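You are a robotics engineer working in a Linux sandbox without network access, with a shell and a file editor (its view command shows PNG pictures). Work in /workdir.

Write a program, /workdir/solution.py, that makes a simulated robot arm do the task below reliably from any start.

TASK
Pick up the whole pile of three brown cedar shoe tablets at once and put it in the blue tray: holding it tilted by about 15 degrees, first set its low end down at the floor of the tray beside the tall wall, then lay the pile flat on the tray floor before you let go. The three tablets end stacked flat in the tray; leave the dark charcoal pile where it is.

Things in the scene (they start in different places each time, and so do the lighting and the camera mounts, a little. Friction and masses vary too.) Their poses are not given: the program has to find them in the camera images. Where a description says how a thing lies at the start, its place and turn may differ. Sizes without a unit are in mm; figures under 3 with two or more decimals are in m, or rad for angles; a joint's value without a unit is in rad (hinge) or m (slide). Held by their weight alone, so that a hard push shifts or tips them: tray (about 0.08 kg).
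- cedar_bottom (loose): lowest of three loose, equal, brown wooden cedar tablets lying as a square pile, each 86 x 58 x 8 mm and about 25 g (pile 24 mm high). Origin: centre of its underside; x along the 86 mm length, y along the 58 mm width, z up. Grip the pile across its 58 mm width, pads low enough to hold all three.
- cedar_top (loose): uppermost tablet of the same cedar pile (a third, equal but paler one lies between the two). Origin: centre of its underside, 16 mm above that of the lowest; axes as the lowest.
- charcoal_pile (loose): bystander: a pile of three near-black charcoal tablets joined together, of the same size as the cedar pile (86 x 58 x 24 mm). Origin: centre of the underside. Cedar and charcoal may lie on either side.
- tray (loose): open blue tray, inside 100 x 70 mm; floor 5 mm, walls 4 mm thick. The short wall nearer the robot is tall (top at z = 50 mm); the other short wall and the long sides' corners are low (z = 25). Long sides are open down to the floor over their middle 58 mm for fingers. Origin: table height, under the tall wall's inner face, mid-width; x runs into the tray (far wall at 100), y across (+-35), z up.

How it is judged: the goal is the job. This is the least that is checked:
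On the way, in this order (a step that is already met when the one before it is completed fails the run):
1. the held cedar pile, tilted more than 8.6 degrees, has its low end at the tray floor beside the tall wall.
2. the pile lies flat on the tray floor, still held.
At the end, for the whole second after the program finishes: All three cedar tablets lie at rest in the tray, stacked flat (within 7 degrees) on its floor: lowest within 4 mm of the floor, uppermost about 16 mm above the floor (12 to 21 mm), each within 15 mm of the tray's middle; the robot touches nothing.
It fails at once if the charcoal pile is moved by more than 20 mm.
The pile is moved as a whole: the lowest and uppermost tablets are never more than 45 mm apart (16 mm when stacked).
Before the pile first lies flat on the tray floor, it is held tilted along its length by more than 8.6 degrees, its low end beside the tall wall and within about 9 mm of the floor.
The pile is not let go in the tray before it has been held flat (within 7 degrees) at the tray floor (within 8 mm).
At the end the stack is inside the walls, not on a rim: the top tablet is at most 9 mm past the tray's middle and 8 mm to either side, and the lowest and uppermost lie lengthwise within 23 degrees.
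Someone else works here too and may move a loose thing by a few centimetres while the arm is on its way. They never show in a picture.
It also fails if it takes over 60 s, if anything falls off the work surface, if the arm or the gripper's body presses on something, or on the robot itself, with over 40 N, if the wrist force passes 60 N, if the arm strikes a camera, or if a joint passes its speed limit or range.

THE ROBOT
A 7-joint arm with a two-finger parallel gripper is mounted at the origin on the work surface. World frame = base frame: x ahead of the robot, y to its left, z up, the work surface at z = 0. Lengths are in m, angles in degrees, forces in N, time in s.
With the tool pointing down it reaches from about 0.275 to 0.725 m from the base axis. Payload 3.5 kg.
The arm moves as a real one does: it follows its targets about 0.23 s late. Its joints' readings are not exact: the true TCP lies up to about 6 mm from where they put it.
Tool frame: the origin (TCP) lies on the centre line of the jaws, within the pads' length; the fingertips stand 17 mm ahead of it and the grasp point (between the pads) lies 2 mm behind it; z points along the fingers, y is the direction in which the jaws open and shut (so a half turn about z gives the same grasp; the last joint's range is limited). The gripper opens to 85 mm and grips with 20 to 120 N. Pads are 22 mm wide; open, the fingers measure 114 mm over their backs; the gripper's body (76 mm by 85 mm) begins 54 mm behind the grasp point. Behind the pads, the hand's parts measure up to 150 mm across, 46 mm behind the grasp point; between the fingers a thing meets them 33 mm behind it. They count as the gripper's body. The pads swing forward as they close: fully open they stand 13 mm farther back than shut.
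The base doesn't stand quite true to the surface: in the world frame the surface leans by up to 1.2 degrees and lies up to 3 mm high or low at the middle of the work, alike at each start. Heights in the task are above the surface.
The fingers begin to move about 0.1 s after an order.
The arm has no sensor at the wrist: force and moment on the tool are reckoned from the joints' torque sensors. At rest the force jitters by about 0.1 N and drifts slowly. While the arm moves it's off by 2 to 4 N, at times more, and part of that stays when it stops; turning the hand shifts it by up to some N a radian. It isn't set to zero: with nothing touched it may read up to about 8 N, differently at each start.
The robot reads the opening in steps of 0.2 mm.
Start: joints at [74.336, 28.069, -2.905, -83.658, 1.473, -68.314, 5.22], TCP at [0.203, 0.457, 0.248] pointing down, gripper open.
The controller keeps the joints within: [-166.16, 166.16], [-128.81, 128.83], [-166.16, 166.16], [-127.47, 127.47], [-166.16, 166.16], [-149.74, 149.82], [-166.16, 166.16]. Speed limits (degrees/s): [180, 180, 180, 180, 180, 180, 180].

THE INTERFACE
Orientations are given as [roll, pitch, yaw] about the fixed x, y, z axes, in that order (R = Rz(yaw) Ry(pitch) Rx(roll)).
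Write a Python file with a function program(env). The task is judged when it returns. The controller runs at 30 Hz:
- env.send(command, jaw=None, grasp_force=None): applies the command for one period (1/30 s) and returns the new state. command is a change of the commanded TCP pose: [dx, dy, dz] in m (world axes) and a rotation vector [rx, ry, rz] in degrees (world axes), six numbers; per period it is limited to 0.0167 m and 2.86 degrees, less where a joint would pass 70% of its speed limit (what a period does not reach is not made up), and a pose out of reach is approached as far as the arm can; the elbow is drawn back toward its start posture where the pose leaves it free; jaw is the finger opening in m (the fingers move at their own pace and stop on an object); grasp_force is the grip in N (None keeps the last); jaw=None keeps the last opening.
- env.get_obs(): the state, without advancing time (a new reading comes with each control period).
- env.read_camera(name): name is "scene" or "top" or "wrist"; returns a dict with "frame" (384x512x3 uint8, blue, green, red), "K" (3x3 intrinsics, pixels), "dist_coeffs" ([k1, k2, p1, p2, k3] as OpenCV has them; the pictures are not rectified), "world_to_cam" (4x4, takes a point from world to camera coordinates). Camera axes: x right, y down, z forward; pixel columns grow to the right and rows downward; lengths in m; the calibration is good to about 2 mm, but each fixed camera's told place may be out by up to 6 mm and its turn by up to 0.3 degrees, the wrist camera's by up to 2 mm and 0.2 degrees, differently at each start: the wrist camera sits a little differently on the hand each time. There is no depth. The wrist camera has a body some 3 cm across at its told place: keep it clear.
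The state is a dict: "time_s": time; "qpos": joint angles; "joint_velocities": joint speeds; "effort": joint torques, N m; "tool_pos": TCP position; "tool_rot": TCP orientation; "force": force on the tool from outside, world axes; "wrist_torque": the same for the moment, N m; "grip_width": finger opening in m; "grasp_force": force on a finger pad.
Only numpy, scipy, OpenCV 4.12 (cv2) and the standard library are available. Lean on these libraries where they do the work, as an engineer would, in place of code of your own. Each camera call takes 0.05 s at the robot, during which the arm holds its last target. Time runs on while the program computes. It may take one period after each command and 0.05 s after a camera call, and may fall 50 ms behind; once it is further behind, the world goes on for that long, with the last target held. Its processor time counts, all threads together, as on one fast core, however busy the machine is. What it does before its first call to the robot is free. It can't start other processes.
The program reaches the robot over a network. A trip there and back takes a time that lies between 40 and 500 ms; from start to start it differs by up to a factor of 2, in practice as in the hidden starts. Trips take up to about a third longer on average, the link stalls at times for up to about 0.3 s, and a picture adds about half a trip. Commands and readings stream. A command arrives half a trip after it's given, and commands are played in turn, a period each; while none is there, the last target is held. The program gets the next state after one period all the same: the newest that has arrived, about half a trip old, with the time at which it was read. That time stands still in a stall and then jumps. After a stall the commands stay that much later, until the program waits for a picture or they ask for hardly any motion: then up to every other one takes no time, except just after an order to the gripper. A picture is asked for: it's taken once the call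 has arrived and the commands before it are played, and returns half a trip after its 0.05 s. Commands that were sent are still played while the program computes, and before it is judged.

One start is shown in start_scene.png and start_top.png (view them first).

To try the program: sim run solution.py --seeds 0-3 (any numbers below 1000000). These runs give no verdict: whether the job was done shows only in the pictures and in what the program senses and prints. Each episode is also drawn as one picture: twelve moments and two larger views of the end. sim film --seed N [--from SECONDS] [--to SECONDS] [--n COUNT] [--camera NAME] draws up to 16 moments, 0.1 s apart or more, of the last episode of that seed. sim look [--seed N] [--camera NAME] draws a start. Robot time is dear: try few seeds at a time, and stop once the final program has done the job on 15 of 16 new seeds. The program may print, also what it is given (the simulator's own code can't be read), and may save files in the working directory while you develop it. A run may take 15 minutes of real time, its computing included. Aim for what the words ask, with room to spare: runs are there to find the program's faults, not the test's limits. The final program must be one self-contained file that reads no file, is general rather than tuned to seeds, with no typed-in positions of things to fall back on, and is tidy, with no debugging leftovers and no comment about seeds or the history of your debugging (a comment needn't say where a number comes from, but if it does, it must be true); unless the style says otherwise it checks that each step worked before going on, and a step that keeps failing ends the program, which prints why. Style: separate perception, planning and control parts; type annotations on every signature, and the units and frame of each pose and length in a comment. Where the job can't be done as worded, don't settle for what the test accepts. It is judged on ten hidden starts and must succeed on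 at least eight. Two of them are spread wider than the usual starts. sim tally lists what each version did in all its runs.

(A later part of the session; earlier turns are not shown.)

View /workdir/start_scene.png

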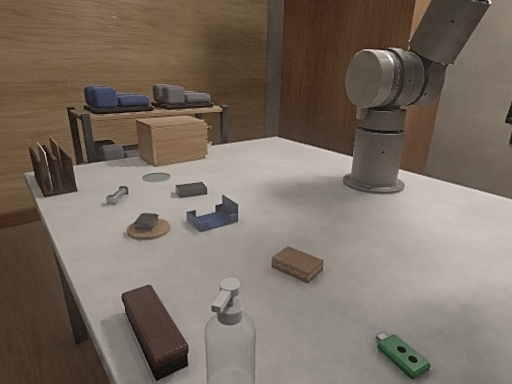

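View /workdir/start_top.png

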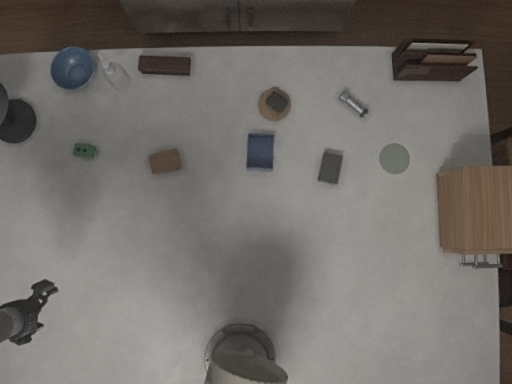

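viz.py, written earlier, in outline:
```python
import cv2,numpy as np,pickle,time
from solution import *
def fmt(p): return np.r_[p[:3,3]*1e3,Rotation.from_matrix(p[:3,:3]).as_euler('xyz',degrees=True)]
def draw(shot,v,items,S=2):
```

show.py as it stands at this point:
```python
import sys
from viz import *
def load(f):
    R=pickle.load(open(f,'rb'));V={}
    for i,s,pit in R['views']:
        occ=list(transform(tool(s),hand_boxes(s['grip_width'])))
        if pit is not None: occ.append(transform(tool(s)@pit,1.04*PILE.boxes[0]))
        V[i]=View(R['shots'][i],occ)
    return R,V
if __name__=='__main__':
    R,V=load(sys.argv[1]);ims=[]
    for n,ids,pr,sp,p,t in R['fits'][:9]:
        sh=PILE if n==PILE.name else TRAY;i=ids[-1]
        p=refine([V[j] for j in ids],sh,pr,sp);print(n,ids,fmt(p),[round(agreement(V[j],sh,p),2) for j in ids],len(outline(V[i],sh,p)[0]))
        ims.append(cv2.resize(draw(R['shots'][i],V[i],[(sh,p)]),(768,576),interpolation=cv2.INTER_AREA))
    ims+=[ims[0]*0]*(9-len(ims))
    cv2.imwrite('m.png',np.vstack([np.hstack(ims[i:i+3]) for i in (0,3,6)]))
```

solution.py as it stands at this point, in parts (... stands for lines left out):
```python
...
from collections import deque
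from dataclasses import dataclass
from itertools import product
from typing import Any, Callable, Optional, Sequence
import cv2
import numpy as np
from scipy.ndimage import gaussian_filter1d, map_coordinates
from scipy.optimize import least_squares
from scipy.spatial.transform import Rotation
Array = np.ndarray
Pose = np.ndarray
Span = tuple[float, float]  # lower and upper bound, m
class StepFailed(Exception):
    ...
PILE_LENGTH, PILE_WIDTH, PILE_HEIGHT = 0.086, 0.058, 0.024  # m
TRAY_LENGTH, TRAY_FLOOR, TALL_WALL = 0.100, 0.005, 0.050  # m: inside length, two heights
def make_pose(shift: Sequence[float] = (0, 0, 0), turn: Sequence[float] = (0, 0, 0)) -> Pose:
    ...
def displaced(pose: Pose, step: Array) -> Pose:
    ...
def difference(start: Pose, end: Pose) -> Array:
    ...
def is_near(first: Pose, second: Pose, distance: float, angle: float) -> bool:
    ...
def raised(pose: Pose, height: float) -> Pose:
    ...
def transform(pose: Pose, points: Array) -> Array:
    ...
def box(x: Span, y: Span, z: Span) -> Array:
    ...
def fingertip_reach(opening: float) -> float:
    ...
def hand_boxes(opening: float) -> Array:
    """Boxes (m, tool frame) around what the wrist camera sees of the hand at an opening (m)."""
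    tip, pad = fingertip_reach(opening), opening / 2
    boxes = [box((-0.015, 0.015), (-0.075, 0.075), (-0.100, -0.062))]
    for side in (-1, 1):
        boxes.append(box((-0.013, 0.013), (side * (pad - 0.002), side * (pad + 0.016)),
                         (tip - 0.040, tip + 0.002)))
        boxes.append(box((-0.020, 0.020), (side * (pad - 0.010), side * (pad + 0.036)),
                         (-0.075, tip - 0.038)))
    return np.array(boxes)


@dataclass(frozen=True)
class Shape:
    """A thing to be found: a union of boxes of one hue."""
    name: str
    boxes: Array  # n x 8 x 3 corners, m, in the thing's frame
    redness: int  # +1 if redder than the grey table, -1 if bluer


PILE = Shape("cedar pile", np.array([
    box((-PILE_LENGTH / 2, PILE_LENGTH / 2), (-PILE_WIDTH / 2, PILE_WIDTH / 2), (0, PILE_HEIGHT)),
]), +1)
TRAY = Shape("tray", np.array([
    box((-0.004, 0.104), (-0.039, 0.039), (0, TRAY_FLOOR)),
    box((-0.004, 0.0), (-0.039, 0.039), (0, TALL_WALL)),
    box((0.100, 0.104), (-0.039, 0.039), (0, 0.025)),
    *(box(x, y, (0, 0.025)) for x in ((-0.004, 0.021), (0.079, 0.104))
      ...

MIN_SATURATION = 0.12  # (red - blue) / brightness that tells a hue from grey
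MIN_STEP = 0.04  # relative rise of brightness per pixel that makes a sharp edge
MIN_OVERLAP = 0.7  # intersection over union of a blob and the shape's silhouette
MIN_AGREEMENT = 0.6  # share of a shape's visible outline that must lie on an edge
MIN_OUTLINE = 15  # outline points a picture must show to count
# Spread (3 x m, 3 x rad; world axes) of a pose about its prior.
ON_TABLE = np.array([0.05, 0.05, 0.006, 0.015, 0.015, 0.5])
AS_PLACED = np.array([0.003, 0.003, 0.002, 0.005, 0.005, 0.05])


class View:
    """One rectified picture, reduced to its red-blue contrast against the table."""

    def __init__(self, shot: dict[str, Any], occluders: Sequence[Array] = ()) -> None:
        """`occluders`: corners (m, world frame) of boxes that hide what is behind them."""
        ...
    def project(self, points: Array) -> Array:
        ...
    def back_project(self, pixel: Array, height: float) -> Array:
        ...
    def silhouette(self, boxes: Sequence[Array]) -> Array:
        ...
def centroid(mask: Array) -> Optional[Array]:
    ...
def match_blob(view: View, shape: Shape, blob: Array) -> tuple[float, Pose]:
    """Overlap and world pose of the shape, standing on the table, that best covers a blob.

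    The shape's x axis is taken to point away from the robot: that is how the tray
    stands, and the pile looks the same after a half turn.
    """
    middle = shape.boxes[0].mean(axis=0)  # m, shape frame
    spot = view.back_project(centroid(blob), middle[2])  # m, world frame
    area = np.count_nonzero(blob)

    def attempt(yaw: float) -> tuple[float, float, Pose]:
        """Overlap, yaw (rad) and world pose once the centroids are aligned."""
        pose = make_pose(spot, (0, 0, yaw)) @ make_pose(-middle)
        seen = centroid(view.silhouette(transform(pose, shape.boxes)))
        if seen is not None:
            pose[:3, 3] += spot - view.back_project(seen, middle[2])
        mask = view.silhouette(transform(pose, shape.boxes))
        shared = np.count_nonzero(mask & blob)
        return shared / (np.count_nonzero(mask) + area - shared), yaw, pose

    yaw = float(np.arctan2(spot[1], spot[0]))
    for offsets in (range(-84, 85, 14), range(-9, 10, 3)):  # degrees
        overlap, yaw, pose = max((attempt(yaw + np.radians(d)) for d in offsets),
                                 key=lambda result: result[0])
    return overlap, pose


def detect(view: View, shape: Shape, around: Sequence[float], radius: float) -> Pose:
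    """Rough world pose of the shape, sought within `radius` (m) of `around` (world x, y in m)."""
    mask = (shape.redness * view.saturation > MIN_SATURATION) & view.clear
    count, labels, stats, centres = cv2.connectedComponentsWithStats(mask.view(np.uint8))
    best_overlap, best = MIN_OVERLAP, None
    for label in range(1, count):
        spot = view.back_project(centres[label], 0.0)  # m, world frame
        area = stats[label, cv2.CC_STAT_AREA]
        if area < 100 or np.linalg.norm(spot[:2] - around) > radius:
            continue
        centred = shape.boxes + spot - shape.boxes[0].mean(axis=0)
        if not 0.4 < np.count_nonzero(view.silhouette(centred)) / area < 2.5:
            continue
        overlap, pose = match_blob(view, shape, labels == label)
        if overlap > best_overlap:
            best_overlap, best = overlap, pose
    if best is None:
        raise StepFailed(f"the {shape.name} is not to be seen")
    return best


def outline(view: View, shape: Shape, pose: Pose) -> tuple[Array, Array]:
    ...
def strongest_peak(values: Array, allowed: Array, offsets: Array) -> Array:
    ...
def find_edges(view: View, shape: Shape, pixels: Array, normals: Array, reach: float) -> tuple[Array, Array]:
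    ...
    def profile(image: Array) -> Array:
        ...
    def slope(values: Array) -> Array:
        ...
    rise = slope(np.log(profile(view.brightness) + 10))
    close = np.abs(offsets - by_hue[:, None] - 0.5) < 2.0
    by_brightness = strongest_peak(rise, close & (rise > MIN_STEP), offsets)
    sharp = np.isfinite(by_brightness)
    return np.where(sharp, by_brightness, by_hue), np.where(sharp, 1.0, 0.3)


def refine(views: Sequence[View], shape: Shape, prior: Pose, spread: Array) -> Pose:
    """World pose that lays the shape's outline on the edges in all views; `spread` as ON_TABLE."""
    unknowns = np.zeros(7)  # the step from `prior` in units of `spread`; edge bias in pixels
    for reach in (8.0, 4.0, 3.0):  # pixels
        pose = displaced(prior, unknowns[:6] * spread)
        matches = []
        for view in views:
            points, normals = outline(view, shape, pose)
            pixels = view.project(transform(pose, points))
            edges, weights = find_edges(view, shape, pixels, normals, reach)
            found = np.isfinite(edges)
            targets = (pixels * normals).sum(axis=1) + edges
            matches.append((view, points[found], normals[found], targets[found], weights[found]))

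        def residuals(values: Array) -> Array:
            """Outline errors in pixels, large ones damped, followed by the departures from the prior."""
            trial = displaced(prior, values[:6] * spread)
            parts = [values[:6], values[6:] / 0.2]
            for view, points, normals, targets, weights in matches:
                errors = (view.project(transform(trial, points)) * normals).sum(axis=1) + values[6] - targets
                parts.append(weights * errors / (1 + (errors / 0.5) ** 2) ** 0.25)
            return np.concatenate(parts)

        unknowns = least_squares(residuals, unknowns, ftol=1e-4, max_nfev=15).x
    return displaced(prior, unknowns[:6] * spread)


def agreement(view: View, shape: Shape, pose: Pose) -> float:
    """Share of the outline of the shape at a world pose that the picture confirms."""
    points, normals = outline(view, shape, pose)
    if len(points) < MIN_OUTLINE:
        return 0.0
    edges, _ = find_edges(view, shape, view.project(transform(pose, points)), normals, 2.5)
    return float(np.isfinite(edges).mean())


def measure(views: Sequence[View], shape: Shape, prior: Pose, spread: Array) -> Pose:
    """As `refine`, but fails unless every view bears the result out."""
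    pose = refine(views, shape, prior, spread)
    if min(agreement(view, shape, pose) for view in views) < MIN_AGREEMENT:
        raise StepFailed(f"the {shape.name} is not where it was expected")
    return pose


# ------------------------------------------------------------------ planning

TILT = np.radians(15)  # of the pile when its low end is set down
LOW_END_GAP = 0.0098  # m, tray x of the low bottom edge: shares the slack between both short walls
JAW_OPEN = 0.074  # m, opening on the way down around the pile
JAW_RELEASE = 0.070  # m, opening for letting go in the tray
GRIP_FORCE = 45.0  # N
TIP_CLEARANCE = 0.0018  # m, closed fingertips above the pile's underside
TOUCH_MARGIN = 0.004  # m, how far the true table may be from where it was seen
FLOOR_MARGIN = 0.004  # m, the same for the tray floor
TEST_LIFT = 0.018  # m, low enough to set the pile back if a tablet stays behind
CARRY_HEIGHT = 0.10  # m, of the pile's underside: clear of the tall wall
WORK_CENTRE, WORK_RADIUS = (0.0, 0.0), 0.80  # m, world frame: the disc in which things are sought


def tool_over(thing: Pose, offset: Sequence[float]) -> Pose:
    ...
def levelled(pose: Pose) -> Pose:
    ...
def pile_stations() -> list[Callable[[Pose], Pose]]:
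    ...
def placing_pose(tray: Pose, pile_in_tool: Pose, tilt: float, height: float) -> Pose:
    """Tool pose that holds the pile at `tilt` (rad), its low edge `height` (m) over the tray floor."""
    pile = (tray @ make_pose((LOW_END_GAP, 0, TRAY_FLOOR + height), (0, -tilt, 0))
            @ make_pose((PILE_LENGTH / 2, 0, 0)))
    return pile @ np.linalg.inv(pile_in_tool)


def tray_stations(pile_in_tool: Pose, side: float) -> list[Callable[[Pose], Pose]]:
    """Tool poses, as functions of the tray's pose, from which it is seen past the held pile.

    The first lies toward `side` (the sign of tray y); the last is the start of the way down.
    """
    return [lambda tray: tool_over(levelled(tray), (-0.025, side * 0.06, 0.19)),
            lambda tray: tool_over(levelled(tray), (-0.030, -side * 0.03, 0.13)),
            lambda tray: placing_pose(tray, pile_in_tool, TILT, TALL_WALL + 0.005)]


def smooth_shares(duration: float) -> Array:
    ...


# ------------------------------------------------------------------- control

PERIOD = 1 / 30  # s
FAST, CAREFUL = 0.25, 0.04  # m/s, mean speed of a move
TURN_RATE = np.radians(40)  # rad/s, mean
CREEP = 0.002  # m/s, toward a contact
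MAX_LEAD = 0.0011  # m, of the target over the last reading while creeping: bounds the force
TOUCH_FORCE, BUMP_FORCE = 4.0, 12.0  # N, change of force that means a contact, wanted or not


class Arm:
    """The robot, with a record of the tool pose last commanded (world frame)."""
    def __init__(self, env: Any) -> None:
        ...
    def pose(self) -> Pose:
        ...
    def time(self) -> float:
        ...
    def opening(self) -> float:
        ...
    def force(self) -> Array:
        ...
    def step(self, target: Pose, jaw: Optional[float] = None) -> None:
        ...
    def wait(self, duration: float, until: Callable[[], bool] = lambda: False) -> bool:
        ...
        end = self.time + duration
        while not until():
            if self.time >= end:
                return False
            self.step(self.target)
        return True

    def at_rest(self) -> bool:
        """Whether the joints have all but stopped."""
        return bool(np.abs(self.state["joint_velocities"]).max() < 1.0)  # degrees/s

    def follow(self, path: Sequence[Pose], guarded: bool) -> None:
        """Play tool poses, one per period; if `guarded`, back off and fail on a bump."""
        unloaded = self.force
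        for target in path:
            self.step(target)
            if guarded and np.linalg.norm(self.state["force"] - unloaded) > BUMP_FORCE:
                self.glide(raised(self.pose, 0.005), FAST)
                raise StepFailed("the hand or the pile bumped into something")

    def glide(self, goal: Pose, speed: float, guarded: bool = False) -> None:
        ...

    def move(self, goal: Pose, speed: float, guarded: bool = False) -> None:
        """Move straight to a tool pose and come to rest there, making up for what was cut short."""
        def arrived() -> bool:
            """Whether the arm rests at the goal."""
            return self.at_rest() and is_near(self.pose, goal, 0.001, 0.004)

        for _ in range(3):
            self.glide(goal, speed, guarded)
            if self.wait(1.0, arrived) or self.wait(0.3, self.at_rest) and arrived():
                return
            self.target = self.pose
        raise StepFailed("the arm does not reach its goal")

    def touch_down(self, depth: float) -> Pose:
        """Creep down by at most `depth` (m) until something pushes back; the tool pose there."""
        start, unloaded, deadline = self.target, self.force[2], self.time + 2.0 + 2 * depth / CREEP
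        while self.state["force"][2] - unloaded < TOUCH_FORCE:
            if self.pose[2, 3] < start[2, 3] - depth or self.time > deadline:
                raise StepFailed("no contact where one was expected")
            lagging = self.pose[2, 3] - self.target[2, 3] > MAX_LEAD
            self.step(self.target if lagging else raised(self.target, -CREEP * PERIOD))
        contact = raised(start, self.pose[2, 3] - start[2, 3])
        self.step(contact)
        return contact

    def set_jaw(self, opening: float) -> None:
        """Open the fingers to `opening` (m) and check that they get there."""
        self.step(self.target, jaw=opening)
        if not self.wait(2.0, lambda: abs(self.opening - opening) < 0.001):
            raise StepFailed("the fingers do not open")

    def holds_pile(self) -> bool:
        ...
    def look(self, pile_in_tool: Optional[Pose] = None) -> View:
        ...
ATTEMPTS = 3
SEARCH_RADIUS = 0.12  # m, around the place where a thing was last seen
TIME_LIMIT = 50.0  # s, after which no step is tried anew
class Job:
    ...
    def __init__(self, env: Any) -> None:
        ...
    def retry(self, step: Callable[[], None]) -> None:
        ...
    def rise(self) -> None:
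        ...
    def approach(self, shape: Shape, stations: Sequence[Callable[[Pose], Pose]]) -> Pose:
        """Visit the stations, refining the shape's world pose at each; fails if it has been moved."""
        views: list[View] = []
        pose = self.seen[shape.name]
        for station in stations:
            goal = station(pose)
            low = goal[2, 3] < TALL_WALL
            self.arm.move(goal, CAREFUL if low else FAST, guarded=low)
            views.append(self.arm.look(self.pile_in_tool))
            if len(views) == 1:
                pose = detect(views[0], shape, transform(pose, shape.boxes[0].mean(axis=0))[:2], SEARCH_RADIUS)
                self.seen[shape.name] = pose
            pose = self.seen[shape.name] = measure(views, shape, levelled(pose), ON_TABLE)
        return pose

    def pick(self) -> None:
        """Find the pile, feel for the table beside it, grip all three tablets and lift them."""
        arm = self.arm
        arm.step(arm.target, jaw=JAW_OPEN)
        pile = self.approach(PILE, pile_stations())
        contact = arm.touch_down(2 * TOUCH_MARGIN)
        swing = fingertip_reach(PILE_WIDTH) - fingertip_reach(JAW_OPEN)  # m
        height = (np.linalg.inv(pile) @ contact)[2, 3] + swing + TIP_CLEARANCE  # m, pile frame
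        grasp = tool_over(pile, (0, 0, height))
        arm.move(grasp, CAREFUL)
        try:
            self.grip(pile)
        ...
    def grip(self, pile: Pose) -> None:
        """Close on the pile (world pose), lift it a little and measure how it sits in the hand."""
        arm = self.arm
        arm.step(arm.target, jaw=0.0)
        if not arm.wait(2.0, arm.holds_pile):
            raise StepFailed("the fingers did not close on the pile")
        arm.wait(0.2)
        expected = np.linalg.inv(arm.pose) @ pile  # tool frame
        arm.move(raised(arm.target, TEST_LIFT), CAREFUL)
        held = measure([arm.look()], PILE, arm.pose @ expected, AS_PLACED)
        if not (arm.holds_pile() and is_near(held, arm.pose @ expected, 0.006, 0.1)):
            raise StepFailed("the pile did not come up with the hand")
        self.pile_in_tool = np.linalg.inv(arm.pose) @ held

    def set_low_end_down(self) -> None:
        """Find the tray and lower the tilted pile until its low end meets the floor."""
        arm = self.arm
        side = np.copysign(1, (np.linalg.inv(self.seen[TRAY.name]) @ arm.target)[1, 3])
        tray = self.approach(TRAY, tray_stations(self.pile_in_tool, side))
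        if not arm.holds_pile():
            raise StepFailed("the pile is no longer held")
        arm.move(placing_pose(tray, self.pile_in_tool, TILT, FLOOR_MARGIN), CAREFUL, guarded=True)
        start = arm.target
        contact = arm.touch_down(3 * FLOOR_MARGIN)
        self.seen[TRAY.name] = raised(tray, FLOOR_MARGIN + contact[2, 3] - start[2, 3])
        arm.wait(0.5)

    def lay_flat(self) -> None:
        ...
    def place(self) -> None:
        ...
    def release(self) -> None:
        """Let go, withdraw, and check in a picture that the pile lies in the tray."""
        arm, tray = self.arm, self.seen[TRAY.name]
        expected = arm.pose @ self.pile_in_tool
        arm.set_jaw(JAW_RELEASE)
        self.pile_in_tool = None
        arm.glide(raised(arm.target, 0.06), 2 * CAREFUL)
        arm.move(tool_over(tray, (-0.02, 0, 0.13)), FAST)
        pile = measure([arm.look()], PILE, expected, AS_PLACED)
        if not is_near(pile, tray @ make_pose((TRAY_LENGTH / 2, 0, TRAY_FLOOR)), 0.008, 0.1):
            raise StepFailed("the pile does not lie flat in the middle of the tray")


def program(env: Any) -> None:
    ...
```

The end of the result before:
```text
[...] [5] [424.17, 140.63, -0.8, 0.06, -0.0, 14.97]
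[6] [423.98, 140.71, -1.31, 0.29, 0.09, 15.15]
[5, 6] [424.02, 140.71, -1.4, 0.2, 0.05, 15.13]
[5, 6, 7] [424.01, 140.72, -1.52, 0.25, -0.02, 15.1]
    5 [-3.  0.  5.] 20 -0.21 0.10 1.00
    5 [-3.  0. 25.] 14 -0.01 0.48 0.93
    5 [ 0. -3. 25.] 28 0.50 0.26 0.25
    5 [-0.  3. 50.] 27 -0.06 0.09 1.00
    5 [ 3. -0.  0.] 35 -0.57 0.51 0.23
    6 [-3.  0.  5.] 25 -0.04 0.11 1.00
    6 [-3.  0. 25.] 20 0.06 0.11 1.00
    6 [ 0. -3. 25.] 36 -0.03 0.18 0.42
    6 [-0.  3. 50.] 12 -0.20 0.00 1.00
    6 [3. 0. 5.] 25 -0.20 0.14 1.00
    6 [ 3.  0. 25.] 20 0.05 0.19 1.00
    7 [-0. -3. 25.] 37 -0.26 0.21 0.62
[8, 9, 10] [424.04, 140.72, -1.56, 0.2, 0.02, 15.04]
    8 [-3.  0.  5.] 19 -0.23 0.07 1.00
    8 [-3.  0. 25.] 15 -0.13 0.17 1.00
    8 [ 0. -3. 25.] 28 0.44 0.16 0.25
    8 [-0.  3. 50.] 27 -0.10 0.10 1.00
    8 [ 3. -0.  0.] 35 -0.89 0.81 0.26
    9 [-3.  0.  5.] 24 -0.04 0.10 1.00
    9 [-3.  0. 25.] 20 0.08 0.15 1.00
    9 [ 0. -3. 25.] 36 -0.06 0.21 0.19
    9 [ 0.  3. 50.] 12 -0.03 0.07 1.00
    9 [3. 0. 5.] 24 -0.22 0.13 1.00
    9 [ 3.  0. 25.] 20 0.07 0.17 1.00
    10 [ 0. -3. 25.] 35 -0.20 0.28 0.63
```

```bash
cd /workdir; python3 - <<'E'
s=open('solution.py').read()
def rep(a,b):
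    global s
    assert s.count(a)==1,(s.count(a),a); s=s.replace(a,b)
a=s.index('def refine');b=s.index('def agreement')
s=s[:a]+'''def refine(view: View, shape: Shape, prior: Pose, spread: Array) -> Pose:
    """World pose near `prior` that lays the shape's outline on the picture's edges."""
    departure = np.zeros(6)  # from `prior`, in units of `spread`
    for reach in (8.0, 4.0, 3.0):  # pixels
        pose = displaced(prior, departure * spread)
        points, normals = outline(view, shape, pose)
        if len(points) < MIN_OUTLINE:
            break
        pixels = view.project(transform(pose, points))
        edges, weights = find_edges(view, shape, pixels, normals, reach)
        targets, found = pixels + edges[:, None] * normals, np.isfinite(edges)

        def residuals(values: Array) -> Array:
            """Outline errors in pixels, large ones damped, and the departure from the prior."""
            trial = view.project(transform(displaced(prior, values * spread), points))
            errors = ((trial - targets) * normals).sum(axis=1)[found]
            return np.r_[weights[found] * errors / (1 + (errors / 0.5) ** 2) ** 0.25, values]

        departure = least_squares(residuals, departure, ftol=1e-4, max_nfev=15).x
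    return displaced(prior, departure * spread)


'''+s[b:]
a=s.index('def measure');b=s.index('# ------------------------------------------------------------------ planning')
s=s[:a]+'''def measure(view: View, shape: Shape, prior: Pose, spread: Array) -> Pose:
    """As `refine`, but fails unless the picture bears the result out."""
    pose = refine(view, shape, prior, spread)
    if agreement(view, shape, pose) < MIN_AGREEMENT:
        raise StepFailed(f"the {shape.name} is not where it was expected")
    return pose


'''+s[b:]
rep('''ON_TABLE = np.array([0.05, 0.05, 0.006, 0.015, 0.015, 0.5])
AS_PLACED = np.array([0.003, 0.003, 0.002, 0.005, 0.005, 0.05])
''','''ON_TABLE = np.array([0.02, 0.02, 0.005, 0.008, 0.008, 0.2])
SEEN_BEFORE = np.array([0.003, 0.003, 0.001, 0.004, 0.004, 0.03])
''')
s=s.replace("AS_PLACED","SEEN_BEFORE").replace("measure([arm.look()],","measure(arm.look(),")
a=s.index('        views: list[View] = []');b=s.index('    def pick')
s=s[:a]+'''        pose = self.seen[shape.name]
        for station in stations:
            goal = station(pose)
            low = goal[2, 3] < TALL_WALL
            self.arm.move(goal, CAREFUL if low else FAST, guarded=low)
            view = self.arm.look(self.pile_in_tool)
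            if station is stations[0]:
                around = transform(pose, shape.middle)[:2]
                self.seen[shape.name] = detect(view, shape, around, SEARCH_RADIUS)
                pose = measure(view, shape, self.seen[shape.name], ON_TABLE)
            else:
                pose = measure(view, shape, pose, SEEN_BEFORE)
            self.seen[shape.name] = pose
        return pose

'''+s[b:]
rep('''    redness: int  # +1 if redder than the grey table, -1 if bluer
''','''    redness: int  # +1 if redder than the grey table, -1 if bluer

    @property
    def middle(self) -> Array:
        """Centre (m, the thing's frame) of the first box, which spans the footprint."""
        return self.boxes[0].mean(axis=0)
''')
rep('''    middle = shape.boxes[0].mean(axis=0)  # m, shape frame
''','''    middle = shape.middle  # m, shape frame
''')
rep("shape.boxes + spot - shape.boxes[0].mean(axis=0)","shape.boxes + spot - shape.middle")
rep("pile_in_tool: Pose, side: float)","pile_in_tool: Pose)")
rep("The first lies toward `side` (the sign of tray y); the last is","The last is")
rep("(-0.025, side * 0.06, 0.19)","(-0.030, 0, 0.21)")
rep("(-0.030, -side * 0.03, 0.13)","(-0.032, 0, 0.14)")
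rep("        side = np.copysign(1, (np.linalg.inv(self.seen[TRAY.name]) @ arm.target)[1, 3])\n","")
rep("tray_stations(self.pile_in_tool, side)","tray_stations(self.pile_in_tool)")
a=s.index('    def at_rest');b=s.index('    def follow');s=s[:a]+s[b:]
a=s.index('        def arrived()');b=s.index('    def touch_down')
s=s[:a]+'''        for _ in range(3):
            self.glide(goal, speed, guarded)
            if self.settle():
                return
            self.target = self.pose
        raise StepFailed("the arm does not reach its goal")

    def settle(self) -> bool:
        """Wait until the tool is at its target (True) or has stopped short of it (False)."""
        def arrived() -> bool:
            """Whether the reading matches the target."""
            return is_near(self.pose, self.target, 0.0008, 0.003)

        self.wait(0.8, arrived)
        while not arrived():
            before = self.pose
            if not self.wait(0.3, arrived) and is_near(self.pose, before, 0.0005, 0.002):
                return False
        return True

'''+s[b:]
rep("TOUCH_MARGIN = 0.004 ","TOUCH_MARGIN = 0.006 ")
rep("CREEP = 0.002 ","CREEP = 0.0025 ")
rep("FLOOR_MARGIN = 0.004 ","FLOOR_MARGIN = 0.003 ")
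open('solution.py','w').write(s)
r=open('rec.txt').read()
r=r.replace("def refine(views,","def refine(view,").replace("_refine(views,","_refine(view,").replace("[v.idx for v in views]","view.idx").replace("_R['log'][-1][1]['time_s']))","_R['log'][-1][1]['time_s'],round(agreement(view,shape,p),2)))").replace("len(f[1])","f[6]")
open('rec.txt','w').write(r)
r=open('show.py').read()
a=r.index("    for n,ids");b=r.index("        ims.append")
r=r[:a]+'''    for n,i,pr,sp,p,t,_ in R['fits'][int(sys.argv[2]) if len(sys.argv)>2 else 0:][:9]:
        sh=PILE if n==PILE.name else TRAY
        p=refine(V[i],sh,pr,sp);print(n,i,fmt(p),round(agreement(V[i],sh,p),2),len(outline(V[i],sh,p)[0]))
'''+r[b:].replace("(768,576)","(640,480)")
open('show.py','w').write(r)
E
cat solution.py rec.txt > dev.py; sim run dev.py --seeds 1-2
```

```text
seed 1: ran (31.89 s, 0.11 s of it while the program computed)
  peaks (forces smoothed over 0.04 s; joint_speed as a share of its limit): {'wrist_N': 10.6, 'joint_speed': 0.26}
  printed:
    Done: the cedar pile lies flat in the tray.
    d/r35782.pkl
    6.2 cedar pile 1.0 [467.6, -229.5, -1.2, 0.0, -0.0, -112.5]
    7.8 cedar pile 1.0 [467.2, -228.5, -3.1, 0.0, -0.2, -112.5]
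    9.7 cedar pile 1.0 [466.8, -228.0, -1.7, 0.0, -0.3, -112.3]
    10.8 touch 0 [467.3, -228.4, 8.9, -180.0, -0.2, -112.5]
    12.8 cedar pile 1.0 [468.0, -229.3, 15.9, -0.0, -0.3, -112.4]
    17.2 tray 1.0 [424.1, 141.2, -1.6, -0.0, -0.0, 15.0]
    18.8 tray 0.98 [424.1, 140.7, -1.3, 0.0, -0.0, 15.1]
    20.2 tray 1.0 [423.8, 140.2, -1.7, 0.0, -0.0, 15.0]
    23.8 touch 0 [469.0, 150.5, 30.6, 180.0, -15.0, 15.1]
    27.2 touch 0 [474.7, 152.0, 20.2, -180.0, -0.0, 15.1]
    30.3 cedar pile 1.0 [478.4, 155.6, 3.6, 0.0, -0.0, 15.4]
seed 2: ran (33.02 s, 0.3 s of it while the program computed)
  peaks (forces smoothed over 0.04 s; joint_speed as a share of its limit): {'wrist_N': 11.82, 'joint_speed': 0.32}; upsets: ['tray was moved 19 mm at 15.6 s']
  printed:
    Done: the cedar pile lies flat in the tray.
    d/r35782.pkl
    5.0 cedar pile 1.0 [584.1, -272.6, -2.0, -0.0, 0.0, -29.2]
    6.9 cedar pile 1.0 [583.1, -271.7, -3.5, -0.1, 0.1, -29.3]
    8.8 cedar pile 1.0 [582.7, -271.4, -4.2, -0.1, 0.1, -29.4]
    11.2 touch 0 [583.1, -271.7, 6.9, 179.9, 0.1, -29.3]
    13.6 cedar pile 1.0 [582.3, -271.1, 12.9, -0.1, 0.1, -29.2]
    16.7 tray 1.0 [542.9, 28.8, -5.5, -0.0, 0.2, -14.4]
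    18.5 tray 1.0 [542.5, 28.6, -4.3, -0.1, 0.1, -14.4]
    20.2 tray 1.0 [542.4, 28.8, -4.7, -0.1, 0.1, -14.4]
    24.3 touch 0 [588.1, 17.2, 27.8, 180.0, -14.9, -14.6]
    27.9 touch 0 [594.0, 15.7, 17.6, 179.9, 0.1, -14.6]
    31.3 cedar pile 1.0 [594.9, 16.0, 0.3, -0.1, 0.1, -14.2]
seed 1 drawn, picture: /workdir/pics/film_4_1.png
seed 2 drawn, picture: /workdir/pics/film_4_2.png
2 run
```

View /workdir/pics/film_4_2.png

```bash
cd /workdir; python3 show.py d/r35782.pkl; sim film --seed 1 --from 21 --to 30 --n 12 --camera scene;  python3 -c "
from viz import *
R=pickle.load(open('d/r35782.pkl','rb'))
for i,(c,s) in enumerate(R['log']):
  if i%5==0 and s['time_s']>20: print(i,round(s['time_s'],2),np.array(c[:3])*1e3,fmt(tool(s)),s['qpos'].round(0),s['force'],round(s['grip_width']*1e3,1),round(s['grasp_force']))
"
```

View /workdir/m.png

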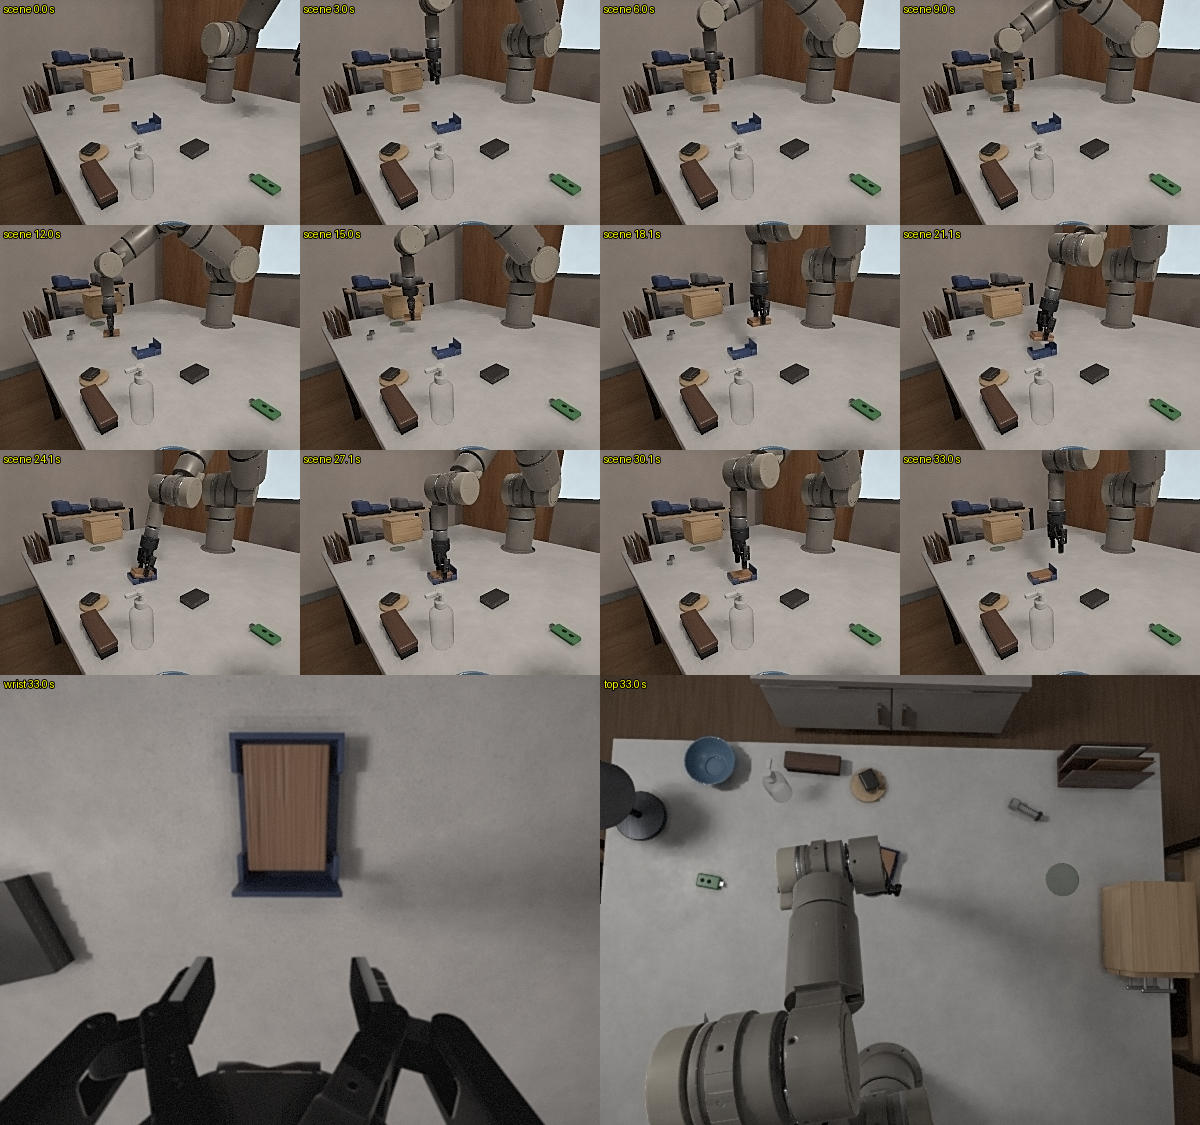

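```text
cedar pile 1 [ 584.09 -272.65   -1.96   -0.04    0.01  -29.2 ] 1.0 104
cedar pile 2 [ 583.1  -271.7    -3.49   -0.11    0.08  -29.31] 1.0 135
cedar pile 3 [ 582.73 -271.35   -4.16   -0.13    0.07  -29.42] 1.0 93
cedar pile 4 [ 582.26 -271.06   12.94   -0.12    0.09  -29.23] 1.0 67
tray 5 [542.88  28.76  -5.52  -0.04   0.16 -14.4 ] 1.0 117
tray 6 [542.46  28.64  -4.28  -0.09   0.1  -14.39] 1.0 148
tray 7 [542.37  28.84  -4.7   -0.09   0.13 -14.38] 1.0 46
cedar pile 8 [594.94  15.98   0.33  -0.08   0.06 -14.22] 1.0 126
picture: /workdir/pics/part_0_1.png
545 20.07 [0. 0. 0.] [585.77  18.32  84.61 179.97 -14.35 -14.54] [ 16.  44.  -8. -94.  -2. -29.  27.] [-3.94 -2.38 -7.53] 57.1 50
550 20.24 [0. 0. 0.] [588.24  17.26  84.89 179.95 -14.86 -14.52] [ 16.  44.  -8. -94.  -2. -29.  27.] [-4.2  -2.04 -7.62] 57.1 50
555 20.77 [-0.    0.   -0.71] [587.86  16.96  83.9  179.94 -14.88 -14.56] [ 16.  45.  -8. -94.  -1. -29.  26.] [-3.44 -2.47 -7.42] 57.1 50
560 20.94 [-0.   0.  -1.4] [588.12  17.04  83.89 179.96 -14.9  -14.56] [ 16.  45.  -8. -94.  -1. -29.  26.] [-3.75 -2.52 -7.47] 57.1 50
565 21.11 [-0.01  0.01 -1.87] [588.45  17.11  81.78 179.98 -14.94 -14.57] [ 16.  45.  -8. -94.  -1. -28.  26.] [-2.95 -1.38 -6.8 ] 57.1 50
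570 21.27 [-0.01  0.01 -2.06] [ 589.16   17.35   76.95 -179.99  -14.99  -14.56] [ 16.  45.  -9. -94.  -1. -28.  26.] [-3.4  -1.92 -5.82] 57.1 50
575 21.44 [-0.01  0.01 -1.93] [ 589.45   17.48   68.57 -179.98  -15.01  -14.55] [ 16.  46.  -9. -94.  -0. -27.  26.] [-2.35 -2.12 -6.02] 57.1 50
580 21.62 [-0.    0.   -1.51] [588.56  17.3   57.92 179.97 -14.91 -14.55] [ 16.  47.  -9. -94.  -0. -26.  26.] [-2.29 -2.92 -5.12] 57.1 50
585 21.77 [-0.    0.   -0.86] [588.36  17.3   48.64 179.97 -14.89 -14.55] [ 16.  48.  -9. -94.   0. -24.  26.] [-2.75 -2.77 -5.09] 57.1 50
590 21.94 [-0.    0.   -0.08] [588.21  17.28  40.3  179.96 -14.87 -14.55] [ 16.  49.  -9. -94.   0. -24.  26.] [-1.97 -4.37 -5.35] 57.1 50
595 22.11 [0. 0. 0.] [588.06  17.26  34.65 179.95 -14.86 -14.55] [ 16.  50.  -9. -94.   1. -23.  26.] [-1.69 -3.52 -5.74] 57.1 50
600 22.27 [0. 0. 0.] [587.69  17.13  32.24 179.94 -14.84 -14.55] [ 17.  50.  -9. -94.   1. -23.  25.] [-1.83 -2.34 -4.77] 57.1 50
605 22.44 [ 0.    0.   -0.08] [587.19  16.99  31.56 179.92 -14.81 -14.56] [ 17.  50.  -9. -94.   1. -23.  25.] [-2.   -3.33 -5.29] 57.1 50
610 22.61 [ 0.    0.   -0.08] [587.68  17.12  31.53 179.95 -14.85 -14.56] [ 17.  51.  -9. -94.   1. -23.  25.] [-2.46 -3.82 -6.02] 57.1 50
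615 22.77 [ 0.    0.   -0.08] [587.92  17.19  31.23 179.95 -14.86 -14.56] [ 17.  51.  -9. -94.   1. -23.  25.] [-2.58 -3.81 -5.57] 57.1 50
620 22.94 [ 0.    0.   -0.08] [588.09  17.22  30.85 179.96 -14.88 -14.56] [ 17.  51.  -9. -94.   2. -23.  25.] [-2.49 -3.55 -5.32] 57.1 50
625 23.11 [ 0.    0.   -0.08] [588.12  17.23  30.46 179.96 -14.88 -14.56] [ 17.  51.  -9. -94.   2. -23.  25.] [-2.87 -3.56 -5.05] 57.1 50
630 23.27 [ 0.    0.   -0.08] [588.15  17.24  30.06 179.96 -14.88 -14.56] [ 17.  51.  -9. -94.   2. -23.  25.] [-2.95 -3.35 -4.82] 57.1 50
635 23.44 [ 0.    0.   -0.08] [588.16  17.24  29.64 179.96 -14.88 -14.56] [ 17.  51.  -9. -94.   2. -23.  25.] [-3.26 -3.44 -4.67] 57.1 50
640 23.61 [ 0.    0.   -0.08] [588.16  17.24  29.23 179.96 -14.88 -14.56] [ 17.  51. -10. -94.   2. -22.  24.] [-3.23 -3.23 -4.62] 57.1 50
645 23.77 [ 0.    0.   -0.08] [588.17  17.24  28.82 179.96 -14.88 -14.56] [ 17.  51. -10. -93.   2. -22.  24.] [-3.53 -3.42 -4.4 ] 57.1 50
650 23.93 [ 0.    0.   -0.08] [588.16  17.24  28.42 179.96 -14.88 -14.56] [ 17.  51. -10. -93.   2. -22.  24.] [-3.34 -3.27 -4.  ] 57.1 50
655 24.11 [ 0.    0.   -0.08] [588.18  17.24  28.   179.96 -14.89 -14.56] [ 17.  51. -10. -93.   3. -22.  24.] [-3.2  -2.94 -3.25] 57.1 50
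660 24.24 [ 0.    0.   -0.08] [588.34  17.21  27.84 179.97 -14.91 -14.56] [ 17.  51. -10. -93.   3. -22.  24.] [-3.15 -2.71 -1.51] 57.1 50
665 24.44 [0. 0. 0.] [588.53  17.16  27.59 179.97 -14.93 -14.56] [ 17.  51. -10. -93.   3. -22.  24.] [-3.64 -2.9   2.18] 57.1 51
670 24.61 [0. 0. 0.] [588.64  17.14  27.51 179.97 -14.95 -14.56] [ 17.  51. -10. -93.   3. -22.  24.] [-3.78 -3.02  2.76] 57.1 51
675 24.77 [0. 0. 0.] [588.73  17.16  27.62 179.98 -14.97 -14.55] [ 17.  51. -10. -93.   3. -22.  24.] [-3.79 -3.33  1.04] 57.1 51
680 24.93 [ 0.02 -0.01 -0.03] [588.7   17.19  27.74 179.98 -14.96 -14.56] [ 17.  51. -10. -93.   3. -22.  24.] [-2.36 -3.93 -0.45] 57.1 50
685 25.06 [ 0.07 -0.02 -0.09] [588.51  17.29  27.75 179.98 -14.93 -14.56] [ 17.  51. -10. -93.   3. -22.  24.] [-2.22 -3.71 -1.33] 57.1 50
690 25.27 [ 0.11 -0.03 -0.15] [588.07  17.46  27.82 179.94 -14.79 -14.51] [ 17.  51. -10. -93.   3. -23.  24.] [-2.44 -3.45 -3.84] 57.1 50
695 25.43 [ 0.14 -0.04 -0.19] [587.95  17.08  27.82 179.89 -14.59 -14.52] [ 17.  51. -10. -93.   3. -23.  24.] [-3.05 -2.87 -4.81] 57.1 50
700 25.61 [ 0.16 -0.04 -0.23] [588.31  17.28  27.18 179.99 -13.9  -14.65] [ 16.  51.  -9. -92.   3. -24.  23.] [-3.49 -3.43 -2.57] 57.1 50
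705 25.77 [ 0.16 -0.04 -0.25] [589.    17.12  26.43 179.98 -12.8  -14.61] [ 16.  52.  -9. -91.   3. -26.  23.] [-3.5  -2.87 -2.34] 57.1 50
710 25.94 [ 0.15 -0.04 -0.26] [589.73  16.83  25.44 179.96 -11.33 -14.59] [ 14.  52.  -8. -89.   2. -29.  23.] [-2.62 -2.85 -2.1 ] 57.1 50
715 26.12 [ 0.13 -0.03 -0.25] [590.5   16.55  24.19 179.95  -9.5  -14.6 ] [ 13.  52.  -6. -87.   2. -32.  23.] [-2.27 -3.24 -2.19] 57.1 50
720 26.28 [ 0.11 -0.03 -0.21] [591.23  16.27  22.88 179.94  -7.6  -14.61] [ 12.  53.  -5. -85.   1. -35.  22.] [-3.52 -3.04 -2.8 ] 57.1 50
725 26.44 [ 0.08 -0.02 -0.17] [591.89  16.02  21.6  179.93  -5.77 -14.62] [ 10.  53.  -4. -83.   1. -38.  22.] [-4.01 -2.72 -2.67] 57.1 50
730 26.6 [ 0.05 -0.01 -0.11] [592.48  15.78  20.38 179.92  -4.04 -14.62] [  9.  54.  -2. -81.   1. -41.  22.] [-4.54 -4.2  -2.74] 57.1 50
735 26.77 [ 0.02 -0.   -0.04] [593.04  15.57  19.22 179.91  -2.38 -14.61] [  8.  54.  -1. -79.   0. -44.  22.] [-4.58 -4.36 -2.1 ] 57.1 50
740 26.94 [0. 0. 0.] [593.47  15.54  18.41 179.9   -1.15 -14.59] [  7.  55.  -0. -78.  -0. -46.  22.] [-4.29 -4.24 -2.21] 57.1 50
745 27.11 [0. 0. 0.] [593.79  15.61  17.91 179.91  -0.35 -14.54] [  7.  55.   0. -77.  -1. -48.  22.] [-4.18 -4.31 -3.82] 57.1 50
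750 27.27 [ 0.    0.   -0.08] [593.89  15.75  17.74 179.91   0.   -14.54] [  7.  55.   1. -76.  -1. -48.  22.] [-3.91 -4.2  -4.97] 57.1 50
755 27.44 [ 0.    0.   -0.08] [593.83  15.82  17.7  179.91   0.11 -14.55] [  7.  55.   1. -76.  -1. -49.  22.] [-4.08 -4.17 -5.29] 57.1 50
760 27.61 [ 0.    0.   -0.08] [593.94  15.76  17.64 179.9    0.13 -14.55] [  6.  55.   1. -76.  -1. -49.  22.] [-4.42 -4.13 -3.25] 57.1 50
765 27.77 [ 0.    0.   -0.08] [594.24  15.68  17.62 179.9    0.12 -14.57] [  6.  55.   1. -76.  -1. -49.  22.] [-4.43 -3.74 -1.28] 57.1 50
770 27.94 [0. 0. 0.] [594.51  15.64  17.6  179.9    0.11 -14.57] [  6.  55.   1. -76.  -1. -49.  22.] [-4.88 -3.76  0.43] 57.1 51
775 28.11 [0. 0. 0.] [594.86  15.63  17.56 179.92   0.06 -14.57] [  6.  55.   1. -76.  -1. -49.  22.] [-5.05 -3.21  4.26] 57.1 51
780 28.27 [0. 0. 0.] [595.07  15.57  17.54 179.91   0.04 -14.58] [  6.  55.   1. -76.  -1. -49.  22.] [-5.27 -3.03  7.29] 57.1 52
785 28.45 [0. 0. 0.] [595.08  15.57  17.57 179.92   0.04 -14.58] [  6.  55.   1. -76.  -1. -49.  23.] [-3.8  -3.34  2.78] 57.1 51
790 28.61 [0. 0. 0.] [595.08  15.57  17.57 179.92   0.04 -14.58] [  6.  55.   1. -76.  -2. -49.  23.] [-3.16 -3.5   1.7 ] 57.1 51
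795 28.77 [0. 0. 0.] [595.07  15.57  17.58 179.92   0.04 -14.58] [  6.  55.   1. -76.  -2. -49.  23.] [-2.77 -3.59  1.19] 57.1 51
800 28.94 [0. 0. 0.] [595.06  15.57  17.58 179.92   0.05 -14.58] [  6.  55.   1. -76.  -2. -49.  23.] [-2.44 -3.52  0.92] 57.1 51
805 29.11 [0.   0.   0.28] [593.65  15.76  16.74 179.89   0.21 -14.57] [  6.  55.   2. -77.  -2. -49.  23.] [-2.53 -3.85 -4.94] 70.1 0
810 29.27 [0.   0.   2.79] [594.05  15.68  17.35 179.91   0.13 -14.58] [  6.  55.   2. -77.  -2. -49.  23.] [-3.15 -4.05 -5.36] 70.1 0
815 29.44 [0.   0.   4.06] [594.02  15.71  17.52 179.91   0.13 -14.57] [  6.  55.   2. -77.  -2. -49.  23.] [-3.42 -3.96 -5.04] 70.1 0
820 29.61 [0.  0.  3.5] [594.05  15.8   20.33 179.93   0.11 -14.57] [  6.  55.   2. -77.  -2. -49.  23.] [-3.07 -3.17 -6.25] 70.1 0
825 29.77 [0.   0.   1.37] [592.72  15.49  31.32 179.85   0.25 -14.58] [  6.  54.   2. -77.  -2. -50.  23.] [-3.88 -3.19 -6.77] 70.1 0
830 29.93 [-1.61  0.42  1.07] [593.93  15.45  50.02 179.88   0.1  -14.58] [  6.  52.   2. -76.  -2. -52.  23.] [-3.25 -3.15 -6.7 ] 70.1 0
835 30.11 [-4.12  1.06  2.73] [594.59  15.52  67.63 179.91   0.02 -14.59] [  6.  50.   2. -76.  -2. -54.  23.] [-1.89 -2.36 -6.45] 70.1 0
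840 30.27 [-4.78  1.23  3.16] [594.11  15.64  75.53 179.92   0.04 -14.58] [  6.  50.   2. -76.  -2. -55.  23.] [-2.81 -2.14 -6.53] 70.1 0
845 30.44 [-3.29  0.85  2.18] [585.89  17.7   81.81 179.94   0.22 -14.58] [  6.  49.   2. -77.  -1. -55.  23.] [-1.76 -2.78 -6.02] 70.1 0
850 30.61 [-0.33  0.08  0.22] [568.23  22.29  94.75 179.89   0.17 -14.5 ] [  8.  46.   1. -80.  -1. -54.  23.] [-2.22 -2.89 -6.01] 70.1 0
855 30.63 [0. 0. 0.] [565.15  23.21  97.04 179.9    0.16 -14.47] [  8.  45.   0. -81.  -0. -54.  23.] [-2.03 -3.36 -5.91] 70.1 0
860 30.95 [0. 0. 0.] [531.05  32.55 121.46 179.94   0.02 -14.29] [ 11.  40.  -2. -87.   1. -53.  23.] [-2.02 -3.2  -5.98] 70.1 0
865 31.11 [0. 0. 0.] [525.6   33.61 123.67 179.93   0.09 -14.34] [ 11.  40.  -2. -88.   1. -53.  23.] [-1.44 -3.17 -5.6 ] 70.1 0
870 31.27 [0. 0. 0.] [523.9   33.67 123.71 179.9    0.16 -14.38] [ 11.  39.  -2. -88.   2. -53.  23.] [-1.5  -2.98 -5.86] 70.1 0
```

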